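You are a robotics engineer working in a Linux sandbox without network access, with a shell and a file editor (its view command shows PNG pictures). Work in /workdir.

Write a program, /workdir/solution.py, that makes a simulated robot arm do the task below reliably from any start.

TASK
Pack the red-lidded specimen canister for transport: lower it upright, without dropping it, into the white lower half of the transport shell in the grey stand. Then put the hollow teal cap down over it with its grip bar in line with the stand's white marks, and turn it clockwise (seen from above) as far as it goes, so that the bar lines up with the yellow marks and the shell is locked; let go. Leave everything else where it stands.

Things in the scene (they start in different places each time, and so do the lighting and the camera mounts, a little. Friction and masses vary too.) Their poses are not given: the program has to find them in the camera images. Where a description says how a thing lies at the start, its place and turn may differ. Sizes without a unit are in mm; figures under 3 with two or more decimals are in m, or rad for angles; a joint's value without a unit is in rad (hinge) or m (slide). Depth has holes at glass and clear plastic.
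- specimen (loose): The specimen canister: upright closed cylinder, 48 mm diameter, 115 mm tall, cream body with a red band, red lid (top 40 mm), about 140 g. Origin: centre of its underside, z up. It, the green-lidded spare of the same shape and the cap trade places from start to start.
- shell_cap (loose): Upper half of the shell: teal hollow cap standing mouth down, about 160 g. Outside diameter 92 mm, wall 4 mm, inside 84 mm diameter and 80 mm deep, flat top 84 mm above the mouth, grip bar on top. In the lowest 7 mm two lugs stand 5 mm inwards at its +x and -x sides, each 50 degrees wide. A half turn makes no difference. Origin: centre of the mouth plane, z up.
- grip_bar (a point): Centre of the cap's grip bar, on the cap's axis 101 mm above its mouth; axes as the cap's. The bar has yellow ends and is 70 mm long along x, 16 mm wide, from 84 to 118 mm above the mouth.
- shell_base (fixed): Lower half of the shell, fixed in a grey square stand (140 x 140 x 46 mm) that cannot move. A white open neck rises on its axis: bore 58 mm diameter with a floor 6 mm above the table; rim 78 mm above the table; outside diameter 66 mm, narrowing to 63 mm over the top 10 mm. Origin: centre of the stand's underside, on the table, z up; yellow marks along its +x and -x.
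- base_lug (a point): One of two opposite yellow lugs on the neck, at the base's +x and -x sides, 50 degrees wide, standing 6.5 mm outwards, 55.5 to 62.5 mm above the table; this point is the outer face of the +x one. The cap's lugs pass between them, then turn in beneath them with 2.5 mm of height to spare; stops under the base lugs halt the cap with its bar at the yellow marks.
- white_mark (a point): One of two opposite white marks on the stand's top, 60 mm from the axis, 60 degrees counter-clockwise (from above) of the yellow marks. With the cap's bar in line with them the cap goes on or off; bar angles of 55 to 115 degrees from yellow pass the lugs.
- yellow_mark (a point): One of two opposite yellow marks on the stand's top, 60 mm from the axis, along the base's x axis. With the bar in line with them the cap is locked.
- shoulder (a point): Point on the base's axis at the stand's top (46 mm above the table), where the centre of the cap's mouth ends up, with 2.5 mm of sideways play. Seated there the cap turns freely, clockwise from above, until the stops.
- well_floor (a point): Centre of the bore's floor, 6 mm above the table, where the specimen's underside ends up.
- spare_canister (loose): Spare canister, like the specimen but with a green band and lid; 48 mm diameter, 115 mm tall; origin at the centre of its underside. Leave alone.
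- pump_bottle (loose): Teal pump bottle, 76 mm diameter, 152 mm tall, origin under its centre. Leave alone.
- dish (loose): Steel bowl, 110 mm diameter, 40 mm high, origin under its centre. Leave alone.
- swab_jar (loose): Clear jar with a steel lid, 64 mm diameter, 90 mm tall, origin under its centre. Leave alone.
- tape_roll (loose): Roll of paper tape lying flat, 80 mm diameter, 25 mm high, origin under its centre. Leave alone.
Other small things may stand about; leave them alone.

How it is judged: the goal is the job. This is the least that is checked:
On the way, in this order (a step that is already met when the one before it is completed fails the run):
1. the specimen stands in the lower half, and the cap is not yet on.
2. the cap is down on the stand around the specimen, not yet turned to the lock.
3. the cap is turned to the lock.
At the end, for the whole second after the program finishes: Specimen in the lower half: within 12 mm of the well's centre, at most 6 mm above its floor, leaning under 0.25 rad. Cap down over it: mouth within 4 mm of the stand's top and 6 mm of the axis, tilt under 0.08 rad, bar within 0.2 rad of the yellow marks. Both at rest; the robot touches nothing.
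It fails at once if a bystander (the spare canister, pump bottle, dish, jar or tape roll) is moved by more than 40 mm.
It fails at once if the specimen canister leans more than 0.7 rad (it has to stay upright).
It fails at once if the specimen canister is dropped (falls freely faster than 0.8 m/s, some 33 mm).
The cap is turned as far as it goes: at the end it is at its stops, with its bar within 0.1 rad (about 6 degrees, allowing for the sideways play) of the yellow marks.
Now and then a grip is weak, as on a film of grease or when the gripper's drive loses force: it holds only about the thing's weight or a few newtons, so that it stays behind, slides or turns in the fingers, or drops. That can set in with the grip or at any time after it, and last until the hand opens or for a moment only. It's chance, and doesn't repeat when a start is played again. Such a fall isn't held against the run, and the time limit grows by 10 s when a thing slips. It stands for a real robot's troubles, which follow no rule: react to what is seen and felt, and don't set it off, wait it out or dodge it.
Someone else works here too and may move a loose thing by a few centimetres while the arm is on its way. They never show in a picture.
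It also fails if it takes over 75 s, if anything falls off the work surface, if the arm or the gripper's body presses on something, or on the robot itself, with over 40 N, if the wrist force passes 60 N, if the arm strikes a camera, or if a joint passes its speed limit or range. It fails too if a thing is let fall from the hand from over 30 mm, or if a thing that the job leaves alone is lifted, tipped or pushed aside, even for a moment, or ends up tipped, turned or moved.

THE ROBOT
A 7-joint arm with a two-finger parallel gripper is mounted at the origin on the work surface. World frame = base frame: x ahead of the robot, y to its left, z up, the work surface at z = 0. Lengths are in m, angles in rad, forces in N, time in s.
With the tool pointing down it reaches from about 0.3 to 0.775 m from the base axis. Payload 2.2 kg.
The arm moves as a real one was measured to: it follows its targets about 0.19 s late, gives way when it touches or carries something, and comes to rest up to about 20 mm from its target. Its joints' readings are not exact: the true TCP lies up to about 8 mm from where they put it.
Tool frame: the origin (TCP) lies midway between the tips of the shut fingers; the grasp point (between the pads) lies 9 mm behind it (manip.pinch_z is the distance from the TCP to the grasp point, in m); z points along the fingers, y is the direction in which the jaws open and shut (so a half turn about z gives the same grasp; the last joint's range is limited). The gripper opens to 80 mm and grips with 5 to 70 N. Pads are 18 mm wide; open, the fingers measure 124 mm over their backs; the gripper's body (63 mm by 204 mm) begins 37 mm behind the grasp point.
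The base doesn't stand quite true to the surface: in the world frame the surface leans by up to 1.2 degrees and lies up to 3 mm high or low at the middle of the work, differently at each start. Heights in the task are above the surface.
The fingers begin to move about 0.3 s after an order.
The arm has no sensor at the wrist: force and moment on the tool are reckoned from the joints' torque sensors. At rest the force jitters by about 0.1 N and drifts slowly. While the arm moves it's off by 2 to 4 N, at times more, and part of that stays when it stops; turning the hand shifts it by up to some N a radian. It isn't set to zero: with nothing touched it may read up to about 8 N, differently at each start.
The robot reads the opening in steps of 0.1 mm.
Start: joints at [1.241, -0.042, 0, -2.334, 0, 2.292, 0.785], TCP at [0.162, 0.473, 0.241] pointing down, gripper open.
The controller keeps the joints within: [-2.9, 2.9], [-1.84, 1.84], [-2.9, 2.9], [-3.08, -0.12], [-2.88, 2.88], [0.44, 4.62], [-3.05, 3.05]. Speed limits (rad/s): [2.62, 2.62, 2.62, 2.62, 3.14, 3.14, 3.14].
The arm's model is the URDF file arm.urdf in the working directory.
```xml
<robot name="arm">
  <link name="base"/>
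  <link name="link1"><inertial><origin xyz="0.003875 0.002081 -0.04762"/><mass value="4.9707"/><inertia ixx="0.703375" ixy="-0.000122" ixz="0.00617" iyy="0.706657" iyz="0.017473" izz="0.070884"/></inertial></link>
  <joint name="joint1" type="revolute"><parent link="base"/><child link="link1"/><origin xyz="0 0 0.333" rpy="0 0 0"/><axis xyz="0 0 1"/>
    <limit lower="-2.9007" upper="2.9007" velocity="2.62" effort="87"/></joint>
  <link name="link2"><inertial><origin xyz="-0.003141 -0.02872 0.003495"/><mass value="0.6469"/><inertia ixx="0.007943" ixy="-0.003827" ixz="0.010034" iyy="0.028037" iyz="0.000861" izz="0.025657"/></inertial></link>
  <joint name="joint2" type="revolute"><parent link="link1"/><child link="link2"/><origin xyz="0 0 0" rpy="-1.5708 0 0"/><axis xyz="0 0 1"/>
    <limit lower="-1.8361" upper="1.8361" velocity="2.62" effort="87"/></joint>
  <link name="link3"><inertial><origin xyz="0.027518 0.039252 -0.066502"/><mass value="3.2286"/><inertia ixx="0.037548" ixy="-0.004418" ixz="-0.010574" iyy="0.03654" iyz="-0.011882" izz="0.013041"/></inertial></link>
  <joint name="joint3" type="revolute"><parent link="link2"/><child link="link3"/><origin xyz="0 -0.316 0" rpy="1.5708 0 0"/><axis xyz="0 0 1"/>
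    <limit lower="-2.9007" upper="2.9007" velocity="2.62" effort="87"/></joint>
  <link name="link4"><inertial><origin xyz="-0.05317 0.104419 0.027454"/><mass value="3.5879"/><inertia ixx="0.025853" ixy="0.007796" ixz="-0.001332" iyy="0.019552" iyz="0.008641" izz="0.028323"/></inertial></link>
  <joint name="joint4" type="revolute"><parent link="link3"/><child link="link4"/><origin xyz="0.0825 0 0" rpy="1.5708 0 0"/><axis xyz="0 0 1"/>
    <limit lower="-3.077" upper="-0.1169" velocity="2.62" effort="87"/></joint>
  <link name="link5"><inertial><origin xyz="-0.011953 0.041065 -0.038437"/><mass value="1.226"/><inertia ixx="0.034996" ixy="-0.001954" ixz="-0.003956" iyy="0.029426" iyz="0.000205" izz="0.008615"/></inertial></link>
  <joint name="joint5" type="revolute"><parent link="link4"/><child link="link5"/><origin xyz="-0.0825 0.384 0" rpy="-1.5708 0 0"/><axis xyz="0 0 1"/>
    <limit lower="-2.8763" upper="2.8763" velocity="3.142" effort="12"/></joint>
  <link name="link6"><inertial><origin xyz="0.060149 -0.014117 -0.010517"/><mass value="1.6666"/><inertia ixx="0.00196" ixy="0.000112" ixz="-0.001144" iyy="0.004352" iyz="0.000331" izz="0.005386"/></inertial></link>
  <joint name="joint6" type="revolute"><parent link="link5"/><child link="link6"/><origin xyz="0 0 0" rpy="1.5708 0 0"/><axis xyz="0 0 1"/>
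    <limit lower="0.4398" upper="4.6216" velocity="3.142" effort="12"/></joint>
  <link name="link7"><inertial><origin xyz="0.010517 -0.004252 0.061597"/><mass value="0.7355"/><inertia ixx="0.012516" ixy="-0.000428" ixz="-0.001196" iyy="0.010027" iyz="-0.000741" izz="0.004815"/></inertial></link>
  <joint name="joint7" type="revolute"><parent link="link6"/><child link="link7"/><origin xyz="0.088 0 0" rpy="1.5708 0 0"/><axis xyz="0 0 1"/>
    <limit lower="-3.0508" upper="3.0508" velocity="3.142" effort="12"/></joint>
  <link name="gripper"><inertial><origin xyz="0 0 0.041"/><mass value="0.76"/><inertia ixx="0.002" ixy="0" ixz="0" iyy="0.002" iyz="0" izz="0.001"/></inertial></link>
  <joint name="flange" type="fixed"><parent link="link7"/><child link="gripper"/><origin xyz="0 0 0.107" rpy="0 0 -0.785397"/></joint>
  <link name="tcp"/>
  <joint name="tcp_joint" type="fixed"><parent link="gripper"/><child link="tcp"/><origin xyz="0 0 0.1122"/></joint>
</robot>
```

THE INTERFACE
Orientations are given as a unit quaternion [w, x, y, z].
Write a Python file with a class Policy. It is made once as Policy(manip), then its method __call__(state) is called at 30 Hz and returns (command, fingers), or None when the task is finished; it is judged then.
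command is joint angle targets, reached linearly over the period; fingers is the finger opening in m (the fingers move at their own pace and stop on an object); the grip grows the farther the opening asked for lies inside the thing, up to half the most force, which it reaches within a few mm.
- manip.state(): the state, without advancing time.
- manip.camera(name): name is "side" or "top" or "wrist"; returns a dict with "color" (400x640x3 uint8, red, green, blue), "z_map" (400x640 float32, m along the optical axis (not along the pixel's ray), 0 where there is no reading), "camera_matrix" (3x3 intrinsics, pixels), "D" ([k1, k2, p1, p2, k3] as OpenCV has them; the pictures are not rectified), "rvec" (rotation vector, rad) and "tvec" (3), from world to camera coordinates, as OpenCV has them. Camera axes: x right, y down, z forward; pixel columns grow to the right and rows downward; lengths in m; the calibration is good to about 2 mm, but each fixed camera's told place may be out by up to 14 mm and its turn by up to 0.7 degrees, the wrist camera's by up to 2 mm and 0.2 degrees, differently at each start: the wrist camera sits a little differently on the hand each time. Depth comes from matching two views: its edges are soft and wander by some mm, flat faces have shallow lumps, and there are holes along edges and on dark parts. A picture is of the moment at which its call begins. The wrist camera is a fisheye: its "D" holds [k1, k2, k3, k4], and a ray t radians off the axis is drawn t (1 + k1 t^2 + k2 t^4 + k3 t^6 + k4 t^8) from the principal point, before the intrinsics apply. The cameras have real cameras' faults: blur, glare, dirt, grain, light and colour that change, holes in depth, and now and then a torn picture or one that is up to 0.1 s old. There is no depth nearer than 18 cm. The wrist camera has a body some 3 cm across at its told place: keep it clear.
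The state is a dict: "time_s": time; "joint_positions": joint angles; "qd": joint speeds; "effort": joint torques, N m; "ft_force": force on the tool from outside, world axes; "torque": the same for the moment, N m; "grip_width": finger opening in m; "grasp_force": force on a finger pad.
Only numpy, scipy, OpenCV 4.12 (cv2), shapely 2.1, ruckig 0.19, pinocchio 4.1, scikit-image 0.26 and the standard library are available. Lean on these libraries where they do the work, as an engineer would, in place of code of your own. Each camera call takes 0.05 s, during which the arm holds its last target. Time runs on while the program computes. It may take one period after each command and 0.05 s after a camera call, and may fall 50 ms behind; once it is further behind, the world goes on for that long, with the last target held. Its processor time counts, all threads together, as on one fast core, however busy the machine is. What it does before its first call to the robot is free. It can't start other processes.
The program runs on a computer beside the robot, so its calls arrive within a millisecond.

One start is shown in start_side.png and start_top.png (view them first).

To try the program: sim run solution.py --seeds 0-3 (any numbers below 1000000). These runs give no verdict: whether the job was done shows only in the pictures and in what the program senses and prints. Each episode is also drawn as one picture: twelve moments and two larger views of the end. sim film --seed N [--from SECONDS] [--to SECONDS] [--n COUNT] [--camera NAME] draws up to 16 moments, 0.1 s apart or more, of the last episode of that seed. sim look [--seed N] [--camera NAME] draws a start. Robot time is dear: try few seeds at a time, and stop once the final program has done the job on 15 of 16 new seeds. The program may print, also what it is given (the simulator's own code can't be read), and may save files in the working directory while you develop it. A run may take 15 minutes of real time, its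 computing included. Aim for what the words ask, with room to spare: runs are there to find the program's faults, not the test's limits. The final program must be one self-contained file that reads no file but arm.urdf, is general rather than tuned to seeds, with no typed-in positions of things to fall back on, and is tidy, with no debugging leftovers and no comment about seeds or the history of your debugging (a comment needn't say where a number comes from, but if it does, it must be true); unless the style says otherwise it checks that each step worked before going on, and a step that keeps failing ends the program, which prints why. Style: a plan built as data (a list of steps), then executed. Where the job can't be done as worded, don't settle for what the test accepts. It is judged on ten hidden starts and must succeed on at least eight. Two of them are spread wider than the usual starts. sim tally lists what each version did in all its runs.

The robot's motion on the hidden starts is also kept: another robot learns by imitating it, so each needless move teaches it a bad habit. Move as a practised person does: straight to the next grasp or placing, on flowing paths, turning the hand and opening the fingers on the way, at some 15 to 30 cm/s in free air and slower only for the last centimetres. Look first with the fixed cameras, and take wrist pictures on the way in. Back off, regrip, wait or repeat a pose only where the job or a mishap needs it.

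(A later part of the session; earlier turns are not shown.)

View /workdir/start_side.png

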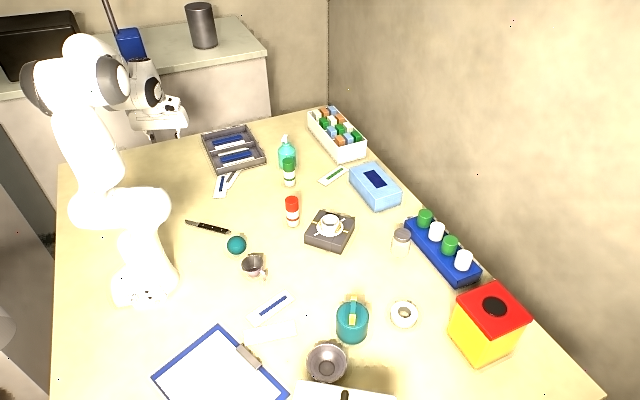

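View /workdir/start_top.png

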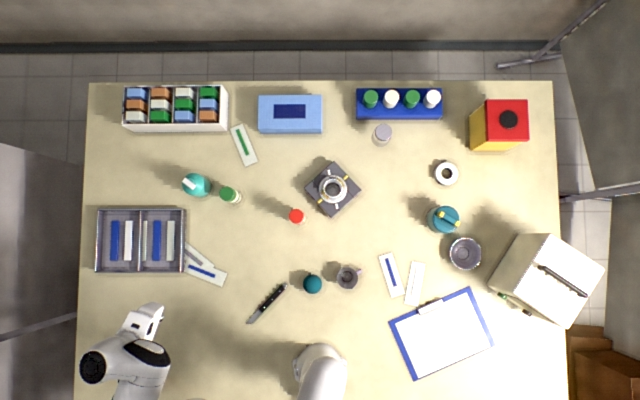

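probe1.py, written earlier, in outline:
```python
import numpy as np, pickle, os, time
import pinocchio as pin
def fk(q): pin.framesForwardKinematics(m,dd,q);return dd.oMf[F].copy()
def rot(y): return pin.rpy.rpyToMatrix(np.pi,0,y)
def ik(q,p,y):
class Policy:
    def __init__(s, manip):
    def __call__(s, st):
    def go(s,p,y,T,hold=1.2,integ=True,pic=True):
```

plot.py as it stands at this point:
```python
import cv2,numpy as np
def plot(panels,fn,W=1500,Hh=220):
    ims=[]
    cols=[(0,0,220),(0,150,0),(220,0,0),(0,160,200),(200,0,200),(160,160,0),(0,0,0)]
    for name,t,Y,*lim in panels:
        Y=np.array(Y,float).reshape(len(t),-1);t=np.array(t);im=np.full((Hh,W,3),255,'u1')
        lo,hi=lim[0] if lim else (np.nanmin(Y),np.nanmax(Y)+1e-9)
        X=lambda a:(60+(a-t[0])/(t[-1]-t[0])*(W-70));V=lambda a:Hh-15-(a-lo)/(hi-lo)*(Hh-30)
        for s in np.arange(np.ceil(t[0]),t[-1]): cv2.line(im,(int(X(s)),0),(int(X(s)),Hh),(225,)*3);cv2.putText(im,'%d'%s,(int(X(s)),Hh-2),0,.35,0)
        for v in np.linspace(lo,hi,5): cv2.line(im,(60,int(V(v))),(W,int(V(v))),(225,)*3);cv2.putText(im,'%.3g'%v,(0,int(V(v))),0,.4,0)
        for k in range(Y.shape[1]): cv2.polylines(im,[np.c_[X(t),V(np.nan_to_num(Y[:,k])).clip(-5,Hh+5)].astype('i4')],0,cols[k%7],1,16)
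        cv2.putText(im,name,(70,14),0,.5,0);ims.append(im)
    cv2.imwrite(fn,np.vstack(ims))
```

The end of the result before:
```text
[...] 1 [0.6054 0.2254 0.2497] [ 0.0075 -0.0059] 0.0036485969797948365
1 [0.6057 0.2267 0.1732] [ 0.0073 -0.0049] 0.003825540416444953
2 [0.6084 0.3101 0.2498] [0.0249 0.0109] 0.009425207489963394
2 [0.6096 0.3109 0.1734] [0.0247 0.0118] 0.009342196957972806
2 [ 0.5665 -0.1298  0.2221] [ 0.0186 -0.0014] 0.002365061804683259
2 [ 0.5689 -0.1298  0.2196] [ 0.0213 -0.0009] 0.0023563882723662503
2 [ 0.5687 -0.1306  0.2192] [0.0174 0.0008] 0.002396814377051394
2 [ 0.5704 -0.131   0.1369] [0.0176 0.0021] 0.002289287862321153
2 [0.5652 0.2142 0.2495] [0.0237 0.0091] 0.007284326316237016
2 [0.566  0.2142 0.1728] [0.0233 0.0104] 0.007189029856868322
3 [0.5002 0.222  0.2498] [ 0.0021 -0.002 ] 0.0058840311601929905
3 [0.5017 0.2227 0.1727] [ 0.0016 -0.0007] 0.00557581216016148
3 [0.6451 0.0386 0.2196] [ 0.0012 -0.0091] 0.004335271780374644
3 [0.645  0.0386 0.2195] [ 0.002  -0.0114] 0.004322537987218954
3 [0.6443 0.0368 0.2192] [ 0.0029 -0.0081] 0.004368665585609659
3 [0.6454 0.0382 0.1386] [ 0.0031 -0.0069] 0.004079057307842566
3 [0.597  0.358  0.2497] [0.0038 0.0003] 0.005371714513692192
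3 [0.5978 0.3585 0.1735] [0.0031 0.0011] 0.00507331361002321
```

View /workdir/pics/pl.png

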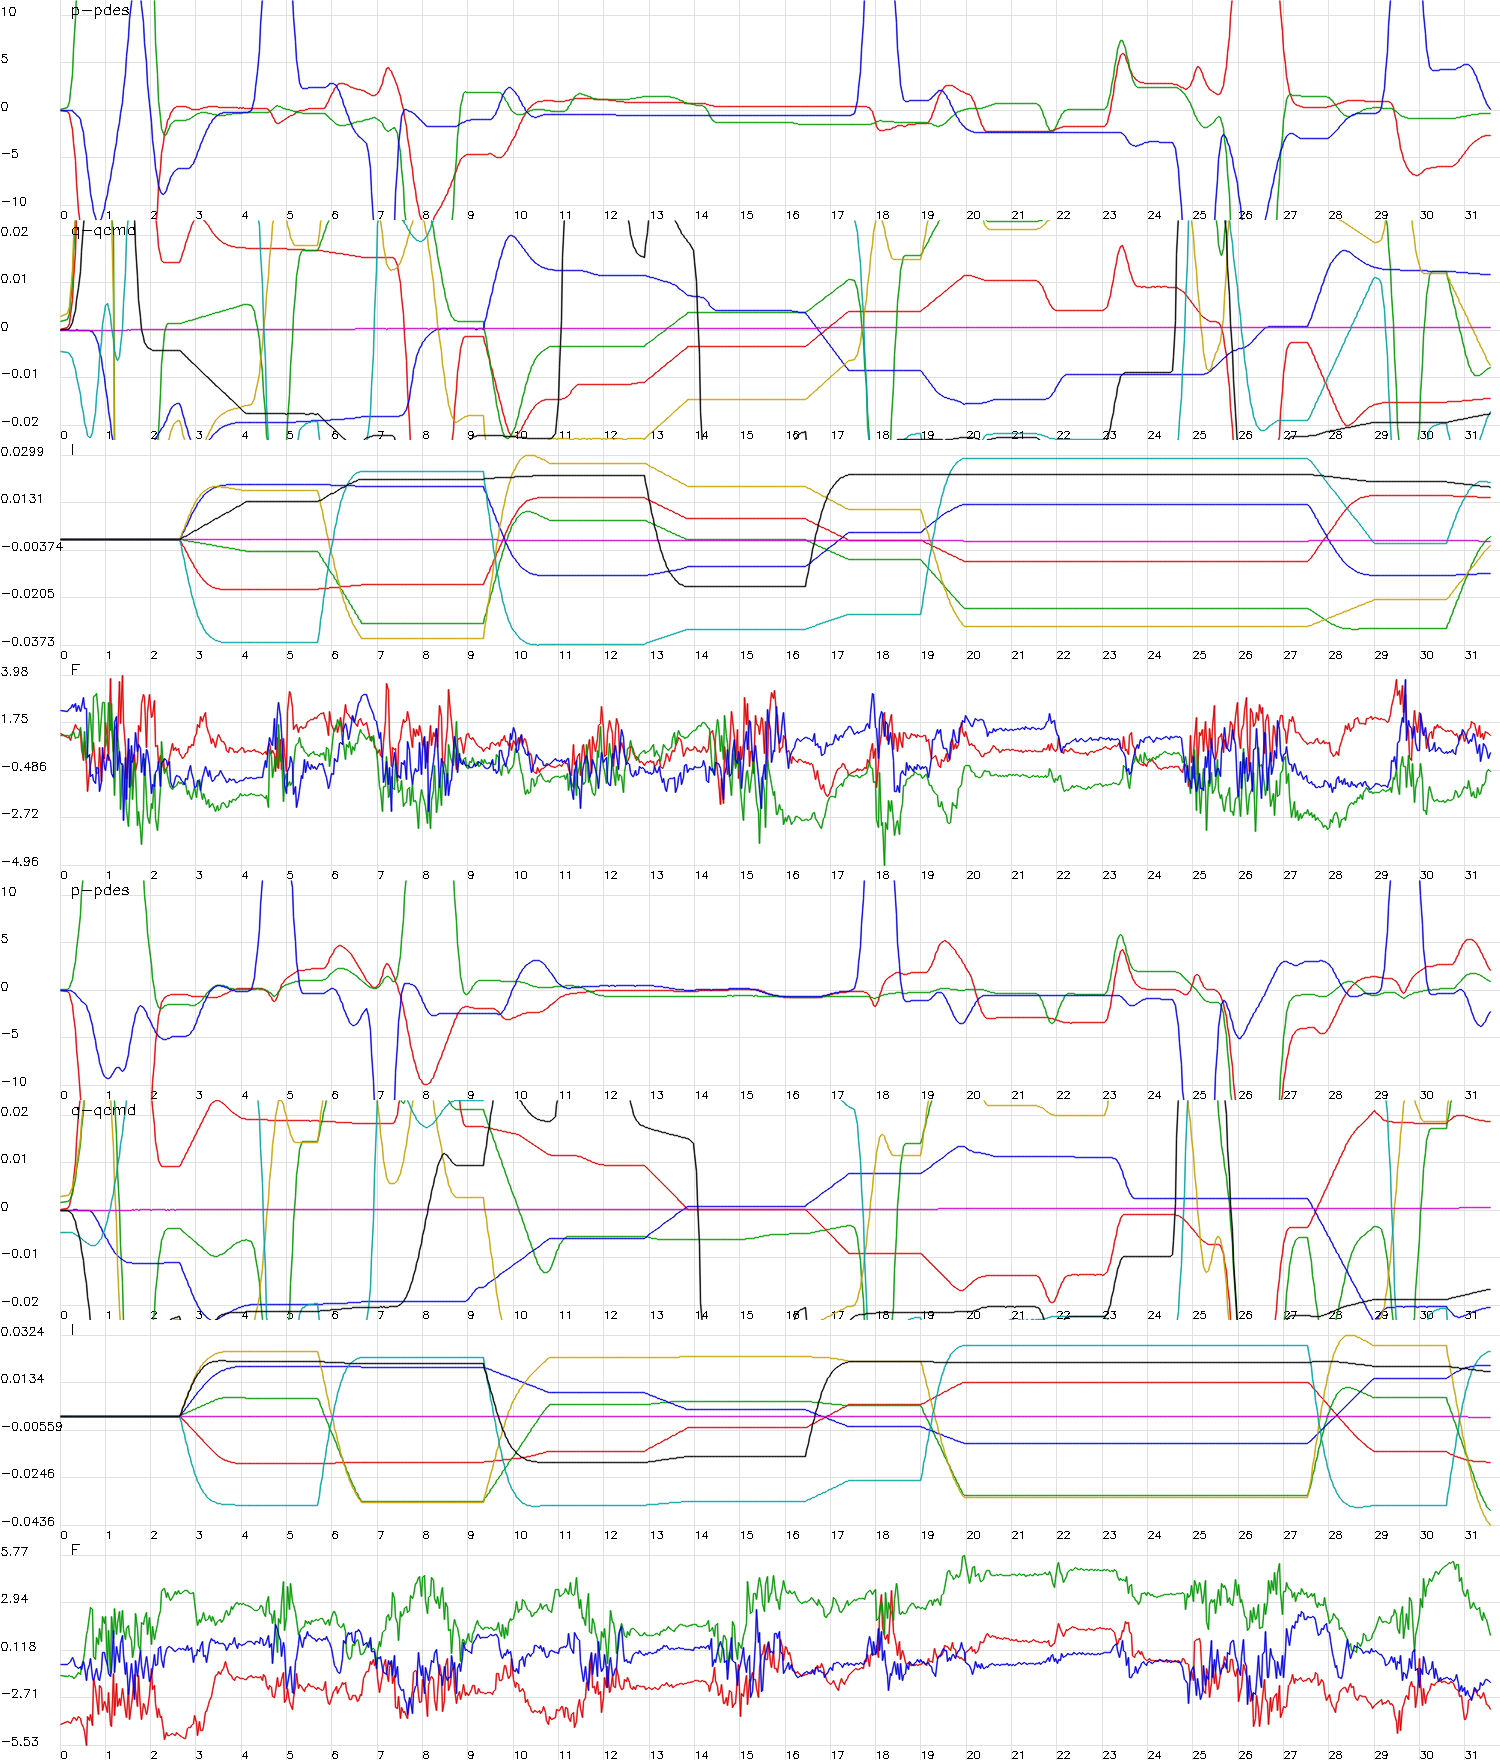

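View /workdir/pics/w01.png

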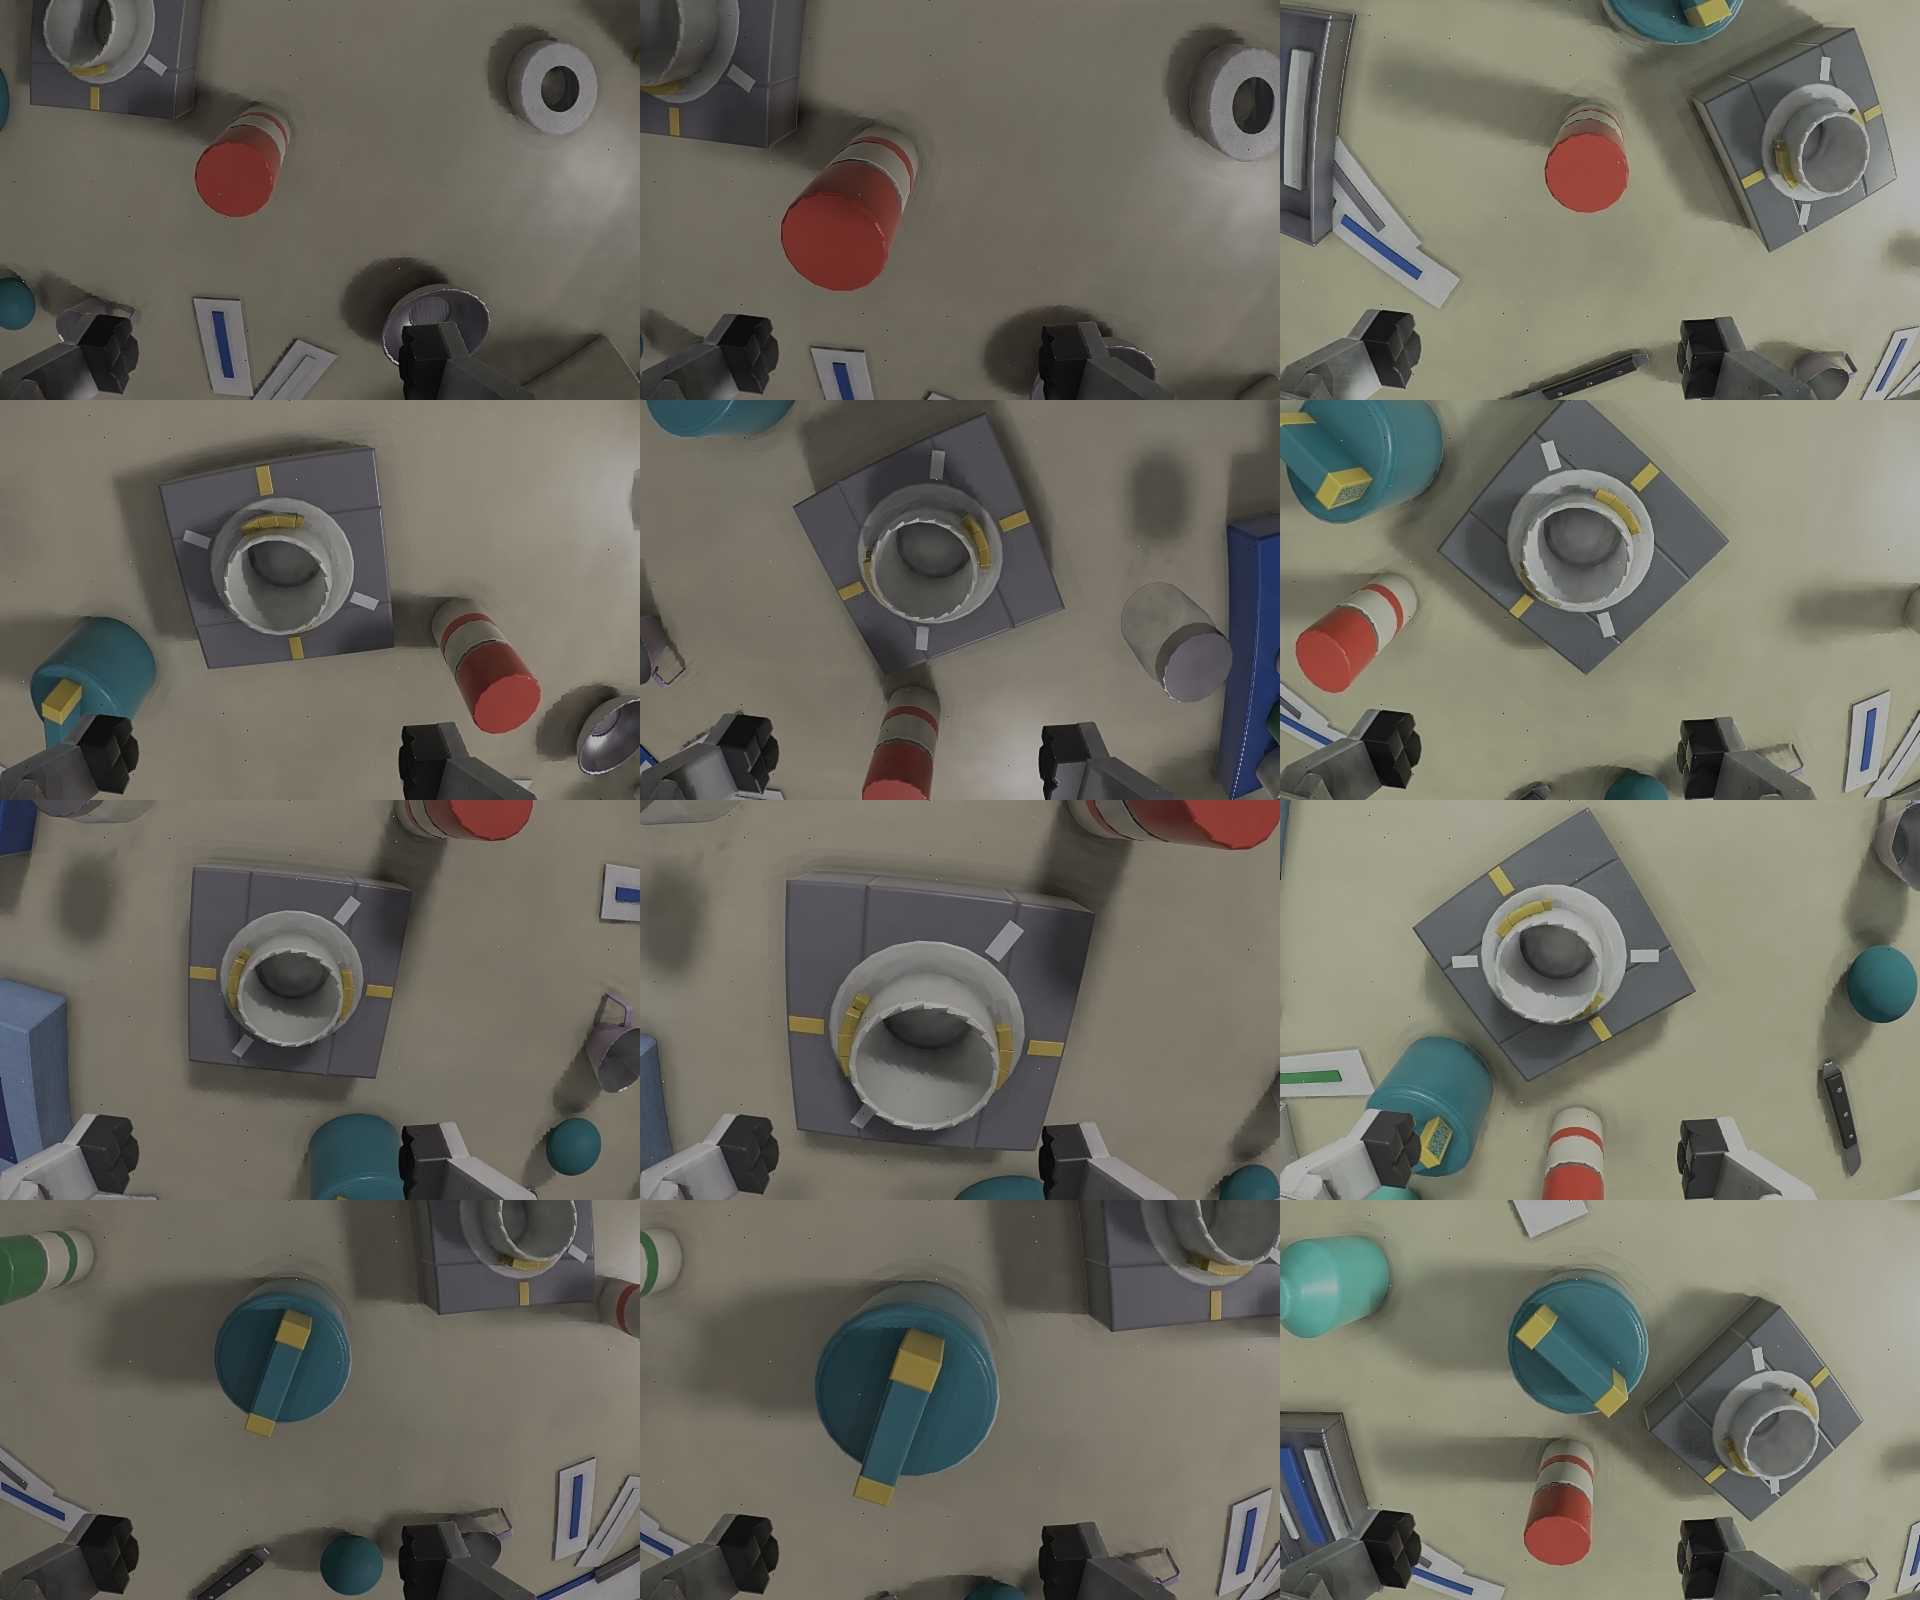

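```bash
cd /workdir; cat > id.py <<'E'
import pickle,glob
from probe1 import *
from plot import plot
np.set_printoptions(precision=3,suppress=True,linewidth=160)
L=[pickle.load(open(f,'rb'))[0] for f in sorted(glob.glob('data/p*.pkl'))]
pan=[]
log=L[0]
t=np.array([l[0]['time_s'] for l in log]);q=np.array([l[0]['joint_positions'] for l in log]);v=np.array([l[0]['qd'] for l in log]);qc=np.array([l[1] for l in log]);ef=np.array([l[0]['effort'] for l in log])
g=np.array([pin.computeGeneralizedGravity(m,dd,x).copy() for x in q])
for j in range(7): pan.append((f'j{j+1} e*10, v, (eff-g)/10',t,np.c_[(np.roll(qc,1,0)-q)[:,j]*10,v[:,j],(ef-g)[:,j]/10],(-1,1)))
plot(pan,'pics/pl.png')
# regress: M a + C = Kq e + J'KxJ e - Dq v - J'DxJ v - f sign(v)
for dl in (1,2,3):
  A=[];b=[];jj=[]
  for log in L:
    t=np.array([l[0]['time_s'] for l in log]);q=np.array([l[0]['joint_positions'] for l in log]);v=np.array([l[0]['qd'] for l in log]);qc=np.array([l[1] for l in log])
    a=np.gradient(v,t,axis=0)
    for i in range(5,len(t)-2):
        if t[i+1]-t[i-4]>.18: continue
        e=qc[i-dl]-q[i];J=pin.computeFrameJacobian(m,dd,q[i],F,pin.LOCAL_WORLD_ALIGNED).copy()
        J[:3]+=pin.skew(fk(q[i]).rotation[:,2]*.1122)@J[3:]
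        tau=pin.rnea(m,dd,q[i],v[i],a[i]).copy()-pin.computeGeneralizedGravity(m,dd,q[i])
        Kt=J[:3].T@J[:3];Kr=J[3:].T@J[3:]
        for j in range(7):
            if abs(v[i,j])>.02:
                r=np.zeros(32);r[j]=e[j];r[7+j]=-v[i,j];r[14+j]=-np.sign(v[i,j]);r[21+j]=-a[i,j];r[28:]=(Kt@e)[j],(Kr@e)[j],-(Kt@v[i])[j],-(Kr@v[i])[j]
                A.append(r);b.append(tau[j]);jj.append(j)
  A=np.array(A);b=np.array(b);jj=np.array(jj)
  # fix translational stiffness to 1 for scale-free fit
  y=-A[:,28];B=np.c_[np.delete(A,28,1),-b]
  x=np.linalg.lstsq(B,y,rcond=None)[0];s=1/x[-1];print(dl,'Kx',s,'res',(B@x-y).std()*s,np.bincount(jj));x=x*s
  print('Kq',x[:7],'\nDq',x[7:14],'\nf',x[14:21],'\narm',x[21:28],'\nKr,Dx,Dr',x[28:31])
E
python3 id.py
```

View /workdir/pics/pl.png

```text
ruckig ok
1 Kx 281.1324430443437 res 0.4065347409869646 [ 578 1037   82 1024    0 1112 1146]
Kq [-14.499 -38.67   17.796  17.074   0.     19.88   -8.878] 
Dq [-3.211 -8.564 16.043  5.272  0.     3.094 -1.59 ] 
f [ 0.125 -0.129 -0.086  0.439  0.     0.729  0.039] 
arm [ 0.102 -1.217  1.21   0.466 -0.     0.158  0.015] 
Kr,Dx,Dr [11.898 49.495  2.198]
2 Kx 367.05781437723067 res 0.4773114396548511 [ 578 1037   82 1024    0 1112 1146]
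Kq [ -8.679 -50.759   6.786  27.371  -0.     25.793 -13.357] 
Dq [-2.12  -9.479  9.469  7.034  0.     3.268 -1.994] 
f [ 0.153 -0.21  -0.051  0.703 -0.     0.997  0.067] 
arm [ 0.201 -1.136  0.743  0.388  0.     0.126  0.01 ] 
Kr,Dx,Dr [18.528 53.876  2.87 ]
3 Kx 507.5546695932462 res 0.621442061410153 [ 578 1037   82 1024    0 1112 1146]
Kq [ -7.677 -70.764 -15.056  38.818   0.     34.239 -20.75 ] 
Dq [ -2.223 -10.734  -0.28    8.384  -0.      3.309  -2.45 ] 
f [ 0.123 -0.36  -0.055  1.003  0.     1.371  0.093] 
arm [ 0.224 -1.021  0.2    0.145  0.     0.06  -0.011] 
Kr,Dx,Dr [28.101 59.877  3.459]
```

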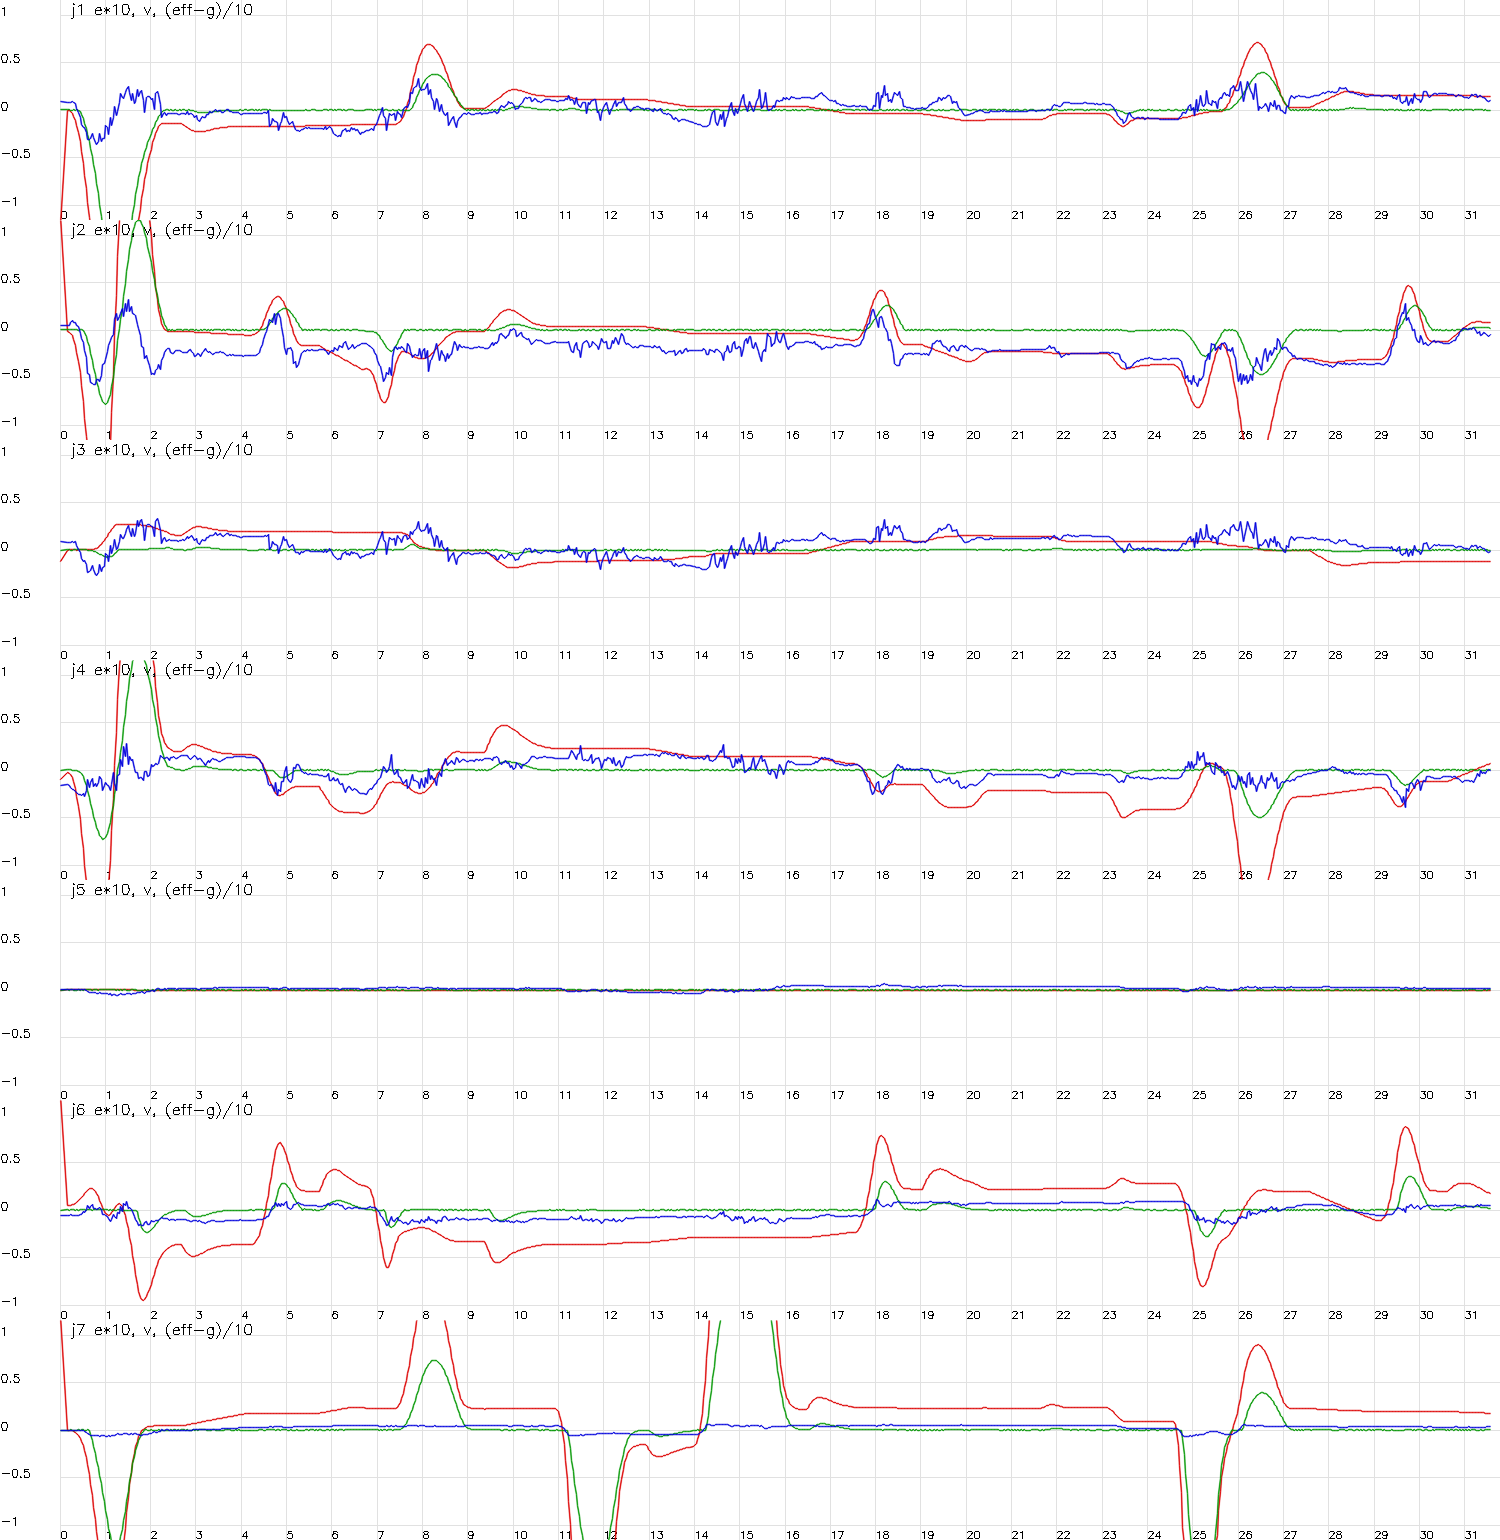

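```bash
cd /workdir; cat > id2.py <<'E'
import pickle,glob
from probe1 import *
np.set_printoptions(precision=3,suppress=True,linewidth=160)
L=[pickle.load(open(f,'rb'))[0] for f in sorted(glob.glob('data/p*.pkl'))]
for back in (.1122,0):
 for dl in (1,1.5,2,2.5):
  A=[];b=[];Fr=[]
  for n,log in enumerate(L):
    t=np.array([l[0]['time_s'] for l in log]);q=np.array([l[0]['joint_positions'] for l in log]);v=np.array([l[0]['qd'] for l in log]);qc=np.array([l[1] for l in log]);ef=np.array([l[0]['effort'] for l in log])
    a=np.gradient(v,t,axis=0)
    for i in range(5,len(t)-2):
        if t[i+1]-t[i-4]>.18: continue
        k=int(dl);u=dl-k;e=qc[i-k]*(1-u)+u*qc[i-k-1]-q[i];J=pin.computeFrameJacobian(m,dd,q[i],F,pin.LOCAL_WORLD_ALIGNED).copy()
        J[:3]+=pin.skew(fk(q[i]).rotation[:,2]*back)@J[3:]
        tau=ef[i]-pin.computeGeneralizedGravity(m,dd,q[i]);Fr.append(np.r_[ef[i]-pin.rnea(m,dd,q[i],v[i],a[i]),v[i],a[i],n])
        Kt=J[:3].T@J[:3];Kr=J[3:].T@J[3:]
        for j in range(7):
            w=1 if j<4 else 4
            r=np.zeros(18+28);r[j]=e[j];r[7+j]=-v[i,j];r[14:18]=(Kt@e)[j],(Kr@e)[j],-(Kt@v[i])[j],-(Kr@v[i])[j];r[18+7*n+j]=1
            A.append(r*w);b.append(tau[j]*w)
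  A=np.array(A);b=np.array(b);x=np.linalg.lstsq(A,b,rcond=None)[0]
  print(back,dl,(A@x-b).std(),x[:7],x[7:14],x[14:18])
Fr=np.array(Fr)
for j in range(7):
  for n in range(4):
    s=(abs(Fr[:,7+j])>.015)&(Fr[:,-1]==n)
    if s.sum()>20:
        A=np.c_[np.sign(Fr[s,7+j]),Fr[s,7+j],Fr[s,14+j],np.ones(s.sum())];print(j+1,n,np.linalg.lstsq(A,Fr[s,j],rcond=None)[0])
E
python3 id2.py
```

```text
ruckig ok
0.1122 1 0.8569019339214117 [29.275 29.933 52.827 22.376 29.065 24.13   2.652] [ 6.653  6.248 17.137  5.969 -6.367  3.391  0.229] [227.855   7.603  30.348   1.616]
0.1122 1.5 0.8228514685488114 [32.322 30.779 52.42  23.75  40.185 24.193  3.718] [ 6.629  6.451 15.766  6.096 -6.438  3.15   0.397] [259.527   9.042  32.118   1.765]
0.1122 2 0.7891743482708169 [35.471 31.254 51.839 24.833 53.732 24.045  5.056] [ 6.501  6.632 13.806  6.129 -6.852  2.835  0.582] [298.958  10.742  34.104   1.912]
0.1122 2.5 0.7649582387425873 [37.857 31.892 51.268 25.275 64.19  23.953  6.276] [ 6.149  6.809 11.501  5.942 -7.931  2.471  0.7  ] [338.455  12.101  34.819   1.947]
0 1 0.8743353088416331 [ 41.971  38.31   45.126  25.367 139.084  23.224   2.943] [ 8.389  7.149 -1.831  6.529 -3.211  3.309  0.308] [148.347   7.235  19.324   1.519]
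0 1.5 0.8439533428789414 [ 45.518  40.085  44.265  27.243 141.857  23.269   4.191] [ 8.242  7.3   -3.526  6.706 -3.952  3.108  0.504] [166.861   8.444  20.305   1.631]
0 2 0.8154207806308118 [ 49.083  41.743  43.222  28.966 144.738  23.128   5.801] [ 7.97   7.411 -5.755  6.794 -5.079  2.849  0.725] [188.188   9.796  21.182   1.73 ]
0 2.5 0.7962305934103545 [ 51.686  43.499  42.33   30.088 144.935  23.066   7.324] [ 7.443  7.45  -8.041  6.653 -6.681  2.549  0.876] [207.825  10.771  21.101   1.723]
1 0 [ 0.812 -0.252  0.029  0.229]
1 1 [ 0.528 -0.021  0.328 -1.833]
1 2 [ 1.022 -0.049  0.234  0.383]
1 3 [ 0.899 -0.089  0.478  0.347]
2 0 [ 1.39  -0.339  0.293 -1.896]
2 1 [ 1.266 -0.665  0.073 -1.946]
2 2 [ 1.497 -0.417  0.526 -3.56 ]
2 3 [ 1.041  2.186  0.37  -2.253]
3 0 [ 0.621 -3.446 -0.14   0.533]
3 1 [-0.518 75.98   0.737 -1.031]
3 2 [  1.089 -10.042  -1.1     0.51 ]
3 3 [ 0.05  61.963 -1.998  0.31 ]
4 0 [ 1.231 -0.356  0.015 -0.19 ]
4 1 [1.004 1.267 0.076 1.236]
4 2 [ 0.995 -0.151  0.003  1.98 ]
4 3 [ 1.034 -0.59  -0.119  2.282]
6 0 [ 0.869 -0.488  0.084 -0.308]
6 1 [ 0.8   -0.378  0.131  0.307]
6 2 [ 0.842 -0.079  0.035  0.218]
6 3 [ 0.88  -0.349  0.046  0.674]
7 0 [ 0.456 -0.02   0.03  -0.021]
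7 1 [ 0.433 -0.015  0.039 -0.176]
7 2 [ 0.454 -0.033  0.031 -0.069]
7 3 [ 0.404  0.011  0.062 -0.26 ]
```

```bash
cd /workdir; sed -i 's/for back in (.1122,0)/for back in (.1122,)/; s/for dl in (1,1.5,2,2.5)/for dl in (2.5,3,3.3,3.6,4)/; s/t\[i-4\]>.18/t[i-5]>.21/' id2.py; python3 id2.py | head -6
```

```text
ruckig ok
0.1122 2.5 0.7649860960523813 [37.828 31.946 51.319 25.212 63.53  23.977  6.266] [ 6.146  6.818 11.521  5.929 -7.553  2.474  0.698] [338.324  12.056  34.805   1.94 ]
0.1122 3 0.7532897143994614 [40.068 32.867 50.609 24.878 70.404 24.1    7.161] [ 5.675  7.086  8.131  5.579 -9.333  2.112  0.729] [382.013  12.975  34.887   1.871]
0.1122 3.3 0.7543485046450238 [40.869 33.83  50.268 24.309 70.377 24.347  7.353] [  5.298   7.25    6.128   5.263 -10.549   1.896   0.683] [403.386  13.081  33.716   1.756]
0.1122 3.6 0.7610212719178185 [41.536 35.045 49.917 23.456 68.191 24.716  7.315] [  4.888   7.44    3.773   4.901 -11.894   1.687   0.604] [423.761  12.938  32.08    1.609]
0.1122 4 0.778751479335913 [42.122 37.111 49.454 21.927 61.882 25.381  6.9  ] [  4.29    7.712   0.068   4.359 -13.769   1.415   0.458] [446.986  12.351  29.02    1.376]
```

```bash
cd /workdir; cat > armsim.py <<'E'
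import numpy as np, pinocchio as pin
m=pin.buildModelFromUrdf('arm.urdf');dd=m.createData();F=m.getFrameId('tcp');G=m.getFrameId('gripper')
KQ=np.array([40,30,50,25,35,25,10.]);DQ=np.array([4,6,5,5,3,2,1.]);KX=np.array([400]*3+[15.]*3);DX=np.array([37]*3+[2.]*3)
def fk(q): pin.framesForwardKinematics(m,dd,q);return dd.oMf[F].copy()
class Sim:
    def __init__(s,q,f,delay=.066,arm=(.3,.3,.2,.2,.1,.1,.05),bias=0):
        s.q=q.copy();s.v=np.zeros(7);s.f=np.array(f);s.t=0;s.h=[(-1,q.copy()),(0,q.copy())];s.d=delay;s.arm=np.array(arm);s.lam=np.zeros(7);s.bias=bias;s.Fe=np.zeros(3)
    def step(s,qc,T=1/30):
        s.h.append((s.t+T,qc.copy()));s.h=s.h[-12:];n=max(1,round(T/.0042));dt=T/n
        ts=[a for a,b in s.h];Q=np.array([b for a,b in s.h])
        J=pin.computeFrameJacobian(m,dd,s.q,G,pin.LOCAL_WORLD_ALIGNED).copy();K=np.diag(KQ)+J.T*KX@J;D=np.diag(DQ)+J.T*DX@J
        M=pin.crba(m,dd,s.q);M=np.triu(M)+np.triu(M,1).T+np.diag(s.arm);W=np.linalg.inv(M+dt*D)*dt
        for i in range(n):
            s.t+=dt;c=np.array([np.interp(s.t-s.d,ts,Q[:,j]) for j in range(7)])
            v=s.v+W@(K@(c-s.q)-D@s.v+s.bias+J[:3].T@s.Fe+s.lam)
            for it in range(5):
                for j in range(7):
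                    l=min(max(s.lam[j]-v[j]/W[j,j],-s.f[j]),s.f[j]);v=v+W[:,j]*(l-s.lam[j]);s.lam[j]=l
            s.v=v;s.q=s.q+dt*v
if __name__=='__main__':
    import pickle,glob
    from scipy.optimize import least_squares
    from multiprocessing import Pool
    np.set_printoptions(precision=3,suppress=True,linewidth=160)
    def fit(f):
        log=pickle.load(open(f,'rb'))[0][:560];t=np.array([l[0]['time_s'] for l in log]);q=np.array([l[0]['joint_positions'] for l in log])
        def res(x):
            s=Sim(q[0],np.r_[x[:4],.9,x[4:6]],x[6]/10,bias=np.r_[0,x[7],0,x[8],0,x[9],0]);o=[];last=q[0]
            for i in range(len(t)-1):
                o.append(s.q-q[i]);x_=t[i+1]-t[i]-1/30
                s.step(log[i][1])
                if x_>.004: s.step(log[i][1],x_)
            return np.array(o).ravel()
        r=least_squares(res,[.8,1.3,.8,1.05,.85,.44,.66,0.01,0.01,0.01],diff_step=None,x_scale=1,jac=lambda x:(lambda r0:np.array([(res(x+.03*e)-r0)/.03 for e in np.eye(10)]).T)(res(x)),max_nfev=6)
        return r.x,r.fun.reshape(-1,7).std(0)*1e3
    with __import__('multiprocessing').get_context('fork').Pool(4) as p:
        for r in p.map(fit,sorted(glob.glob('data/p*.pkl'))): print(*r)
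E
time OMP_NUM_THREADS=1 python3 armsim.py
```

```text
[ 1.181  1.499  0.256  1.011  0.842  0.51   0.804  1.919 -0.553  0.004] [5.899 4.912 4.578 5.28  0.003 1.576 8.521]
[ 0.78   1.224  1.192  0.949  0.861  0.45   0.843  1.614 -0.538 -0.037] [3.312 1.402 3.756 1.16  0.003 1.698 7.238]
[ 1.342  1.67   0.439  0.943  0.923  0.473  0.818  2.234 -0.578 -0.039] [3.488 2.557 1.715 3.599 0.003 1.739 7.991]
[ 1.296  1.22   0.473  0.967  0.862  0.472  0.822  1.65  -0.516 -0.018] [1.785 1.819 1.512 1.666 0.003 1.633 7.272]

real	0m36.123s
user	2m4.614s
sys	0m0.292s
```

```bash
cd /workdir; cat > tune.py <<'E'
from armsim import *
import sys,collections
from plot import plot
np.set_printoptions(precision=2,suppress=True,linewidth=160)
def rot(y): return pin.rpy.rpyToMatrix(np.pi+.01,.015,y)
def ik(q,p,y):
    q=q.copy()
    for i in range(3):
        T=fk(q);e=np.r_[p-T.translation,pin.log3(rot(y)@T.rotation.T)]
        J=pin.computeFrameJacobian(m,dd,q,F,pin.LOCAL_WORLD_ALIGNED);k=[0,1,3,4,5,6]
        q[k]+=np.linalg.solve(J[:,k],e)
    return q
FR=np.array([1.1,1.35,.7,.97,.8,.86,.47]);ARM=np.array((.3,.3,.2,.2,.1,.1,.05))
def mj(t,a,b): u=np.clip((t-a)/(b-a),0,1);return u**3*(10-15*u+6*u*u)
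def trial(P,seed,full=False):
    kp,ki,kf,lam,eps,lead,kd,ff=P
    r=np.random.default_rng(seed);q=np.array([1.241,-.042,0,-2.334,0,2.292,.785]);p0=fk(q).translation;q=ik(q,p0,1.241)
    s=Sim(q,FR*r.uniform(.75,1.25,7),.082,bias=np.r_[0,.7,0,0,0,0,0]*r.normal()+r.normal(size=7)*.08)
    a=np.array([r.uniform(.42,.65),r.uniform(-.3,.3),.24]);y=r.uniform(-1,1.2);c1=r.normal(size=2)*.002;c2=r.normal(size=2)*.001
    def ref(t): return p0+(a-p0)*mj(t,0,3)+np.r_[c1*mj(t,3,3.4)+c2*mj(t,3.7,4.1),-.06*mj(t,2.4,3.8)-.04*mj(t,3.3,5.5)],1.241+(y-1.241)*mj(t,0,2.8)
    I=np.zeros(7);qd=q.copy();hist=[];out=[];k=0
    while s.t<7.5:
        t=s.t;k+=1;pic=k%7==0 and 1.5<t<5;tt=t+1/30+(.02 if pic else 0)
        qd=ik(qd,*ref(tt));q1=ik(qd,*ref(tt+.02));q0=ik(qd,*ref(tt-.02));vd=(q1-q0)/.04;ad=(q1+q0-2*qd)/.0004
        qe=ik(qd,*ref(t-.082));ve=(ik(qe,*ref(t-.072))-qe)/.01
        J=pin.computeFrameJacobian(m,dd,s.q,G,pin.LOCAL_WORLD_ALIGNED).copy();K=np.diag(KQ)+J.T*KX@J;D=np.diag(DQ)+J.T*DX@J
        M=pin.crba(m,dd,s.q);M=np.triu(M)+np.triu(M,1).T+np.diag(ARM)
        e=qe-s.q;ev=ve-s.v-r.normal(size=7)*.001;ep=e+lead*ev
        I=np.clip(I+ki*K@np.clip(e,-.004,.004)/30,-FR*1.5,FR*1.5)
        tau=ff*M@ad+D@vd+kf*FR*np.tanh((vd+lam*ep)/eps)+I+kp*K@e+kd*K@ev
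        T=fk(s.q);Te=fk(qe);tip=np.array([0,0,.09]);out.append(np.r_[t,(T.act(tip)-Te.act(tip))*1e3,pin.log3(T.rotation@Te.rotation.T)*1e3,s.v])
        c=qd+np.linalg.solve(K,tau);s.step(c)
        if pic: s.step(c,.05)
    o=np.array(out)
    if full: return o
    w=o[:,0]>4;h=o[:,0]>6
    return np.r_[np.sqrt((o[w,1:3]**2).sum(1).mean()),np.sqrt((o[w,3]**2).mean()),np.sqrt((o[w,4:7]**2).sum(1).mean()),abs(o[:,1:4]).max(),abs(o[h,7:]).mean()*1e3]
def ev(P): return np.mean([trial(P,s) for s in range(6)],0)
def cost(r): return r[0]+.5*r[1]+.1*r[2]+.05*r[3]+.3*r[4]
if __name__=='__main__':
    import multiprocessing as mp
    r=np.random.default_rng(0);mu=np.log([.6,2,.8,4,.01,.08,.06,1]);sd=np.array([.6,.6,.2,.6,.7,.4,.5,.1])
    with mp.get_context('fork').Pool(4) as p:
        for g in range(6):
            X=mu+sd*r.normal(size=(32,8));X[0]=mu;R=p.map(ev,np.exp(X));o=np.argsort([cost(x) for x in R])
            print(np.exp(mu).round(3).tolist(),R[0],'best',np.exp(X[o[0]]).round(3).tolist(),R[o[0]]);mu=X[o[:7]].mean(0);sd=.5*sd+.5*X[o[:7]].std(0)
    pan=[]
    for s in range(10,14):
        o=trial(np.exp(mu),s,True);pan+=[('pos',o[:,0],o[:,1:4],(-4,4)),('rot',o[:,0],o[:,4:7],(-10,10))]
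    plot(pan,'pics/pl.png',1200,150)
E
time OMP_NUM_THREADS=1 python3 tune.py
```

View /workdir/pics/pl.png

```text
[0.6, 2.0, 0.8, 4.0, 0.01, 0.08, 0.06, 1.0] [0.41 0.45 1.32 1.96 0.2 ] best [0.452, 4.572, 0.822, 15.999, 0.006, 0.101, 0.054, 1.058] [0.18 0.12 0.57 2.03 0.04]
[0.572, 3.19, 0.83, 6.326, 0.007, 0.074, 0.05, 1.041] [0.26 0.29 0.76 1.86 0.15] best [0.922, 4.214, 0.812, 12.813, 0.003, 0.121, 0.049, 0.99] [0.17 0.12 0.51 1.94 0.03]
[0.611, 4.436, 0.842, 8.903, 0.004, 0.053, 0.04, 1.033] [0.18 0.15 0.55 1.82 0.05] best [0.656, 5.475, 0.855, 6.307, 0.004, 0.06, 0.037, 1.004] [0.16 0.15 0.58 1.8  0.07]
[0.581, 4.245, 0.808, 8.883, 0.003, 0.044, 0.042, 0.977] [0.17 0.13 0.55 1.94 0.04] best [0.927, 4.688, 0.82, 9.848, 0.002, 0.037, 0.031, 0.989] [0.16 0.13 0.5  1.8  0.02]
[0.518, 4.474, 0.809, 8.224, 0.003, 0.036, 0.036, 0.977] [0.15 0.09 0.53 2.   0.04] best [0.616, 5.282, 0.832, 7.184, 0.002, 0.027, 0.039, 0.922] [0.11 0.06 0.48 1.91 0.02]
[0.477, 4.604, 0.821, 8.014, 0.002, 0.036, 0.038, 0.977] [0.14 0.07 0.51 1.96 0.04] best [0.377, 3.533, 0.835, 9.613, 0.002, 0.044, 0.034, 0.973] [0.13 0.08 0.53 1.93 0.02]

real	1m41.737s
user	6m35.109s
sys	0m0.155s
```

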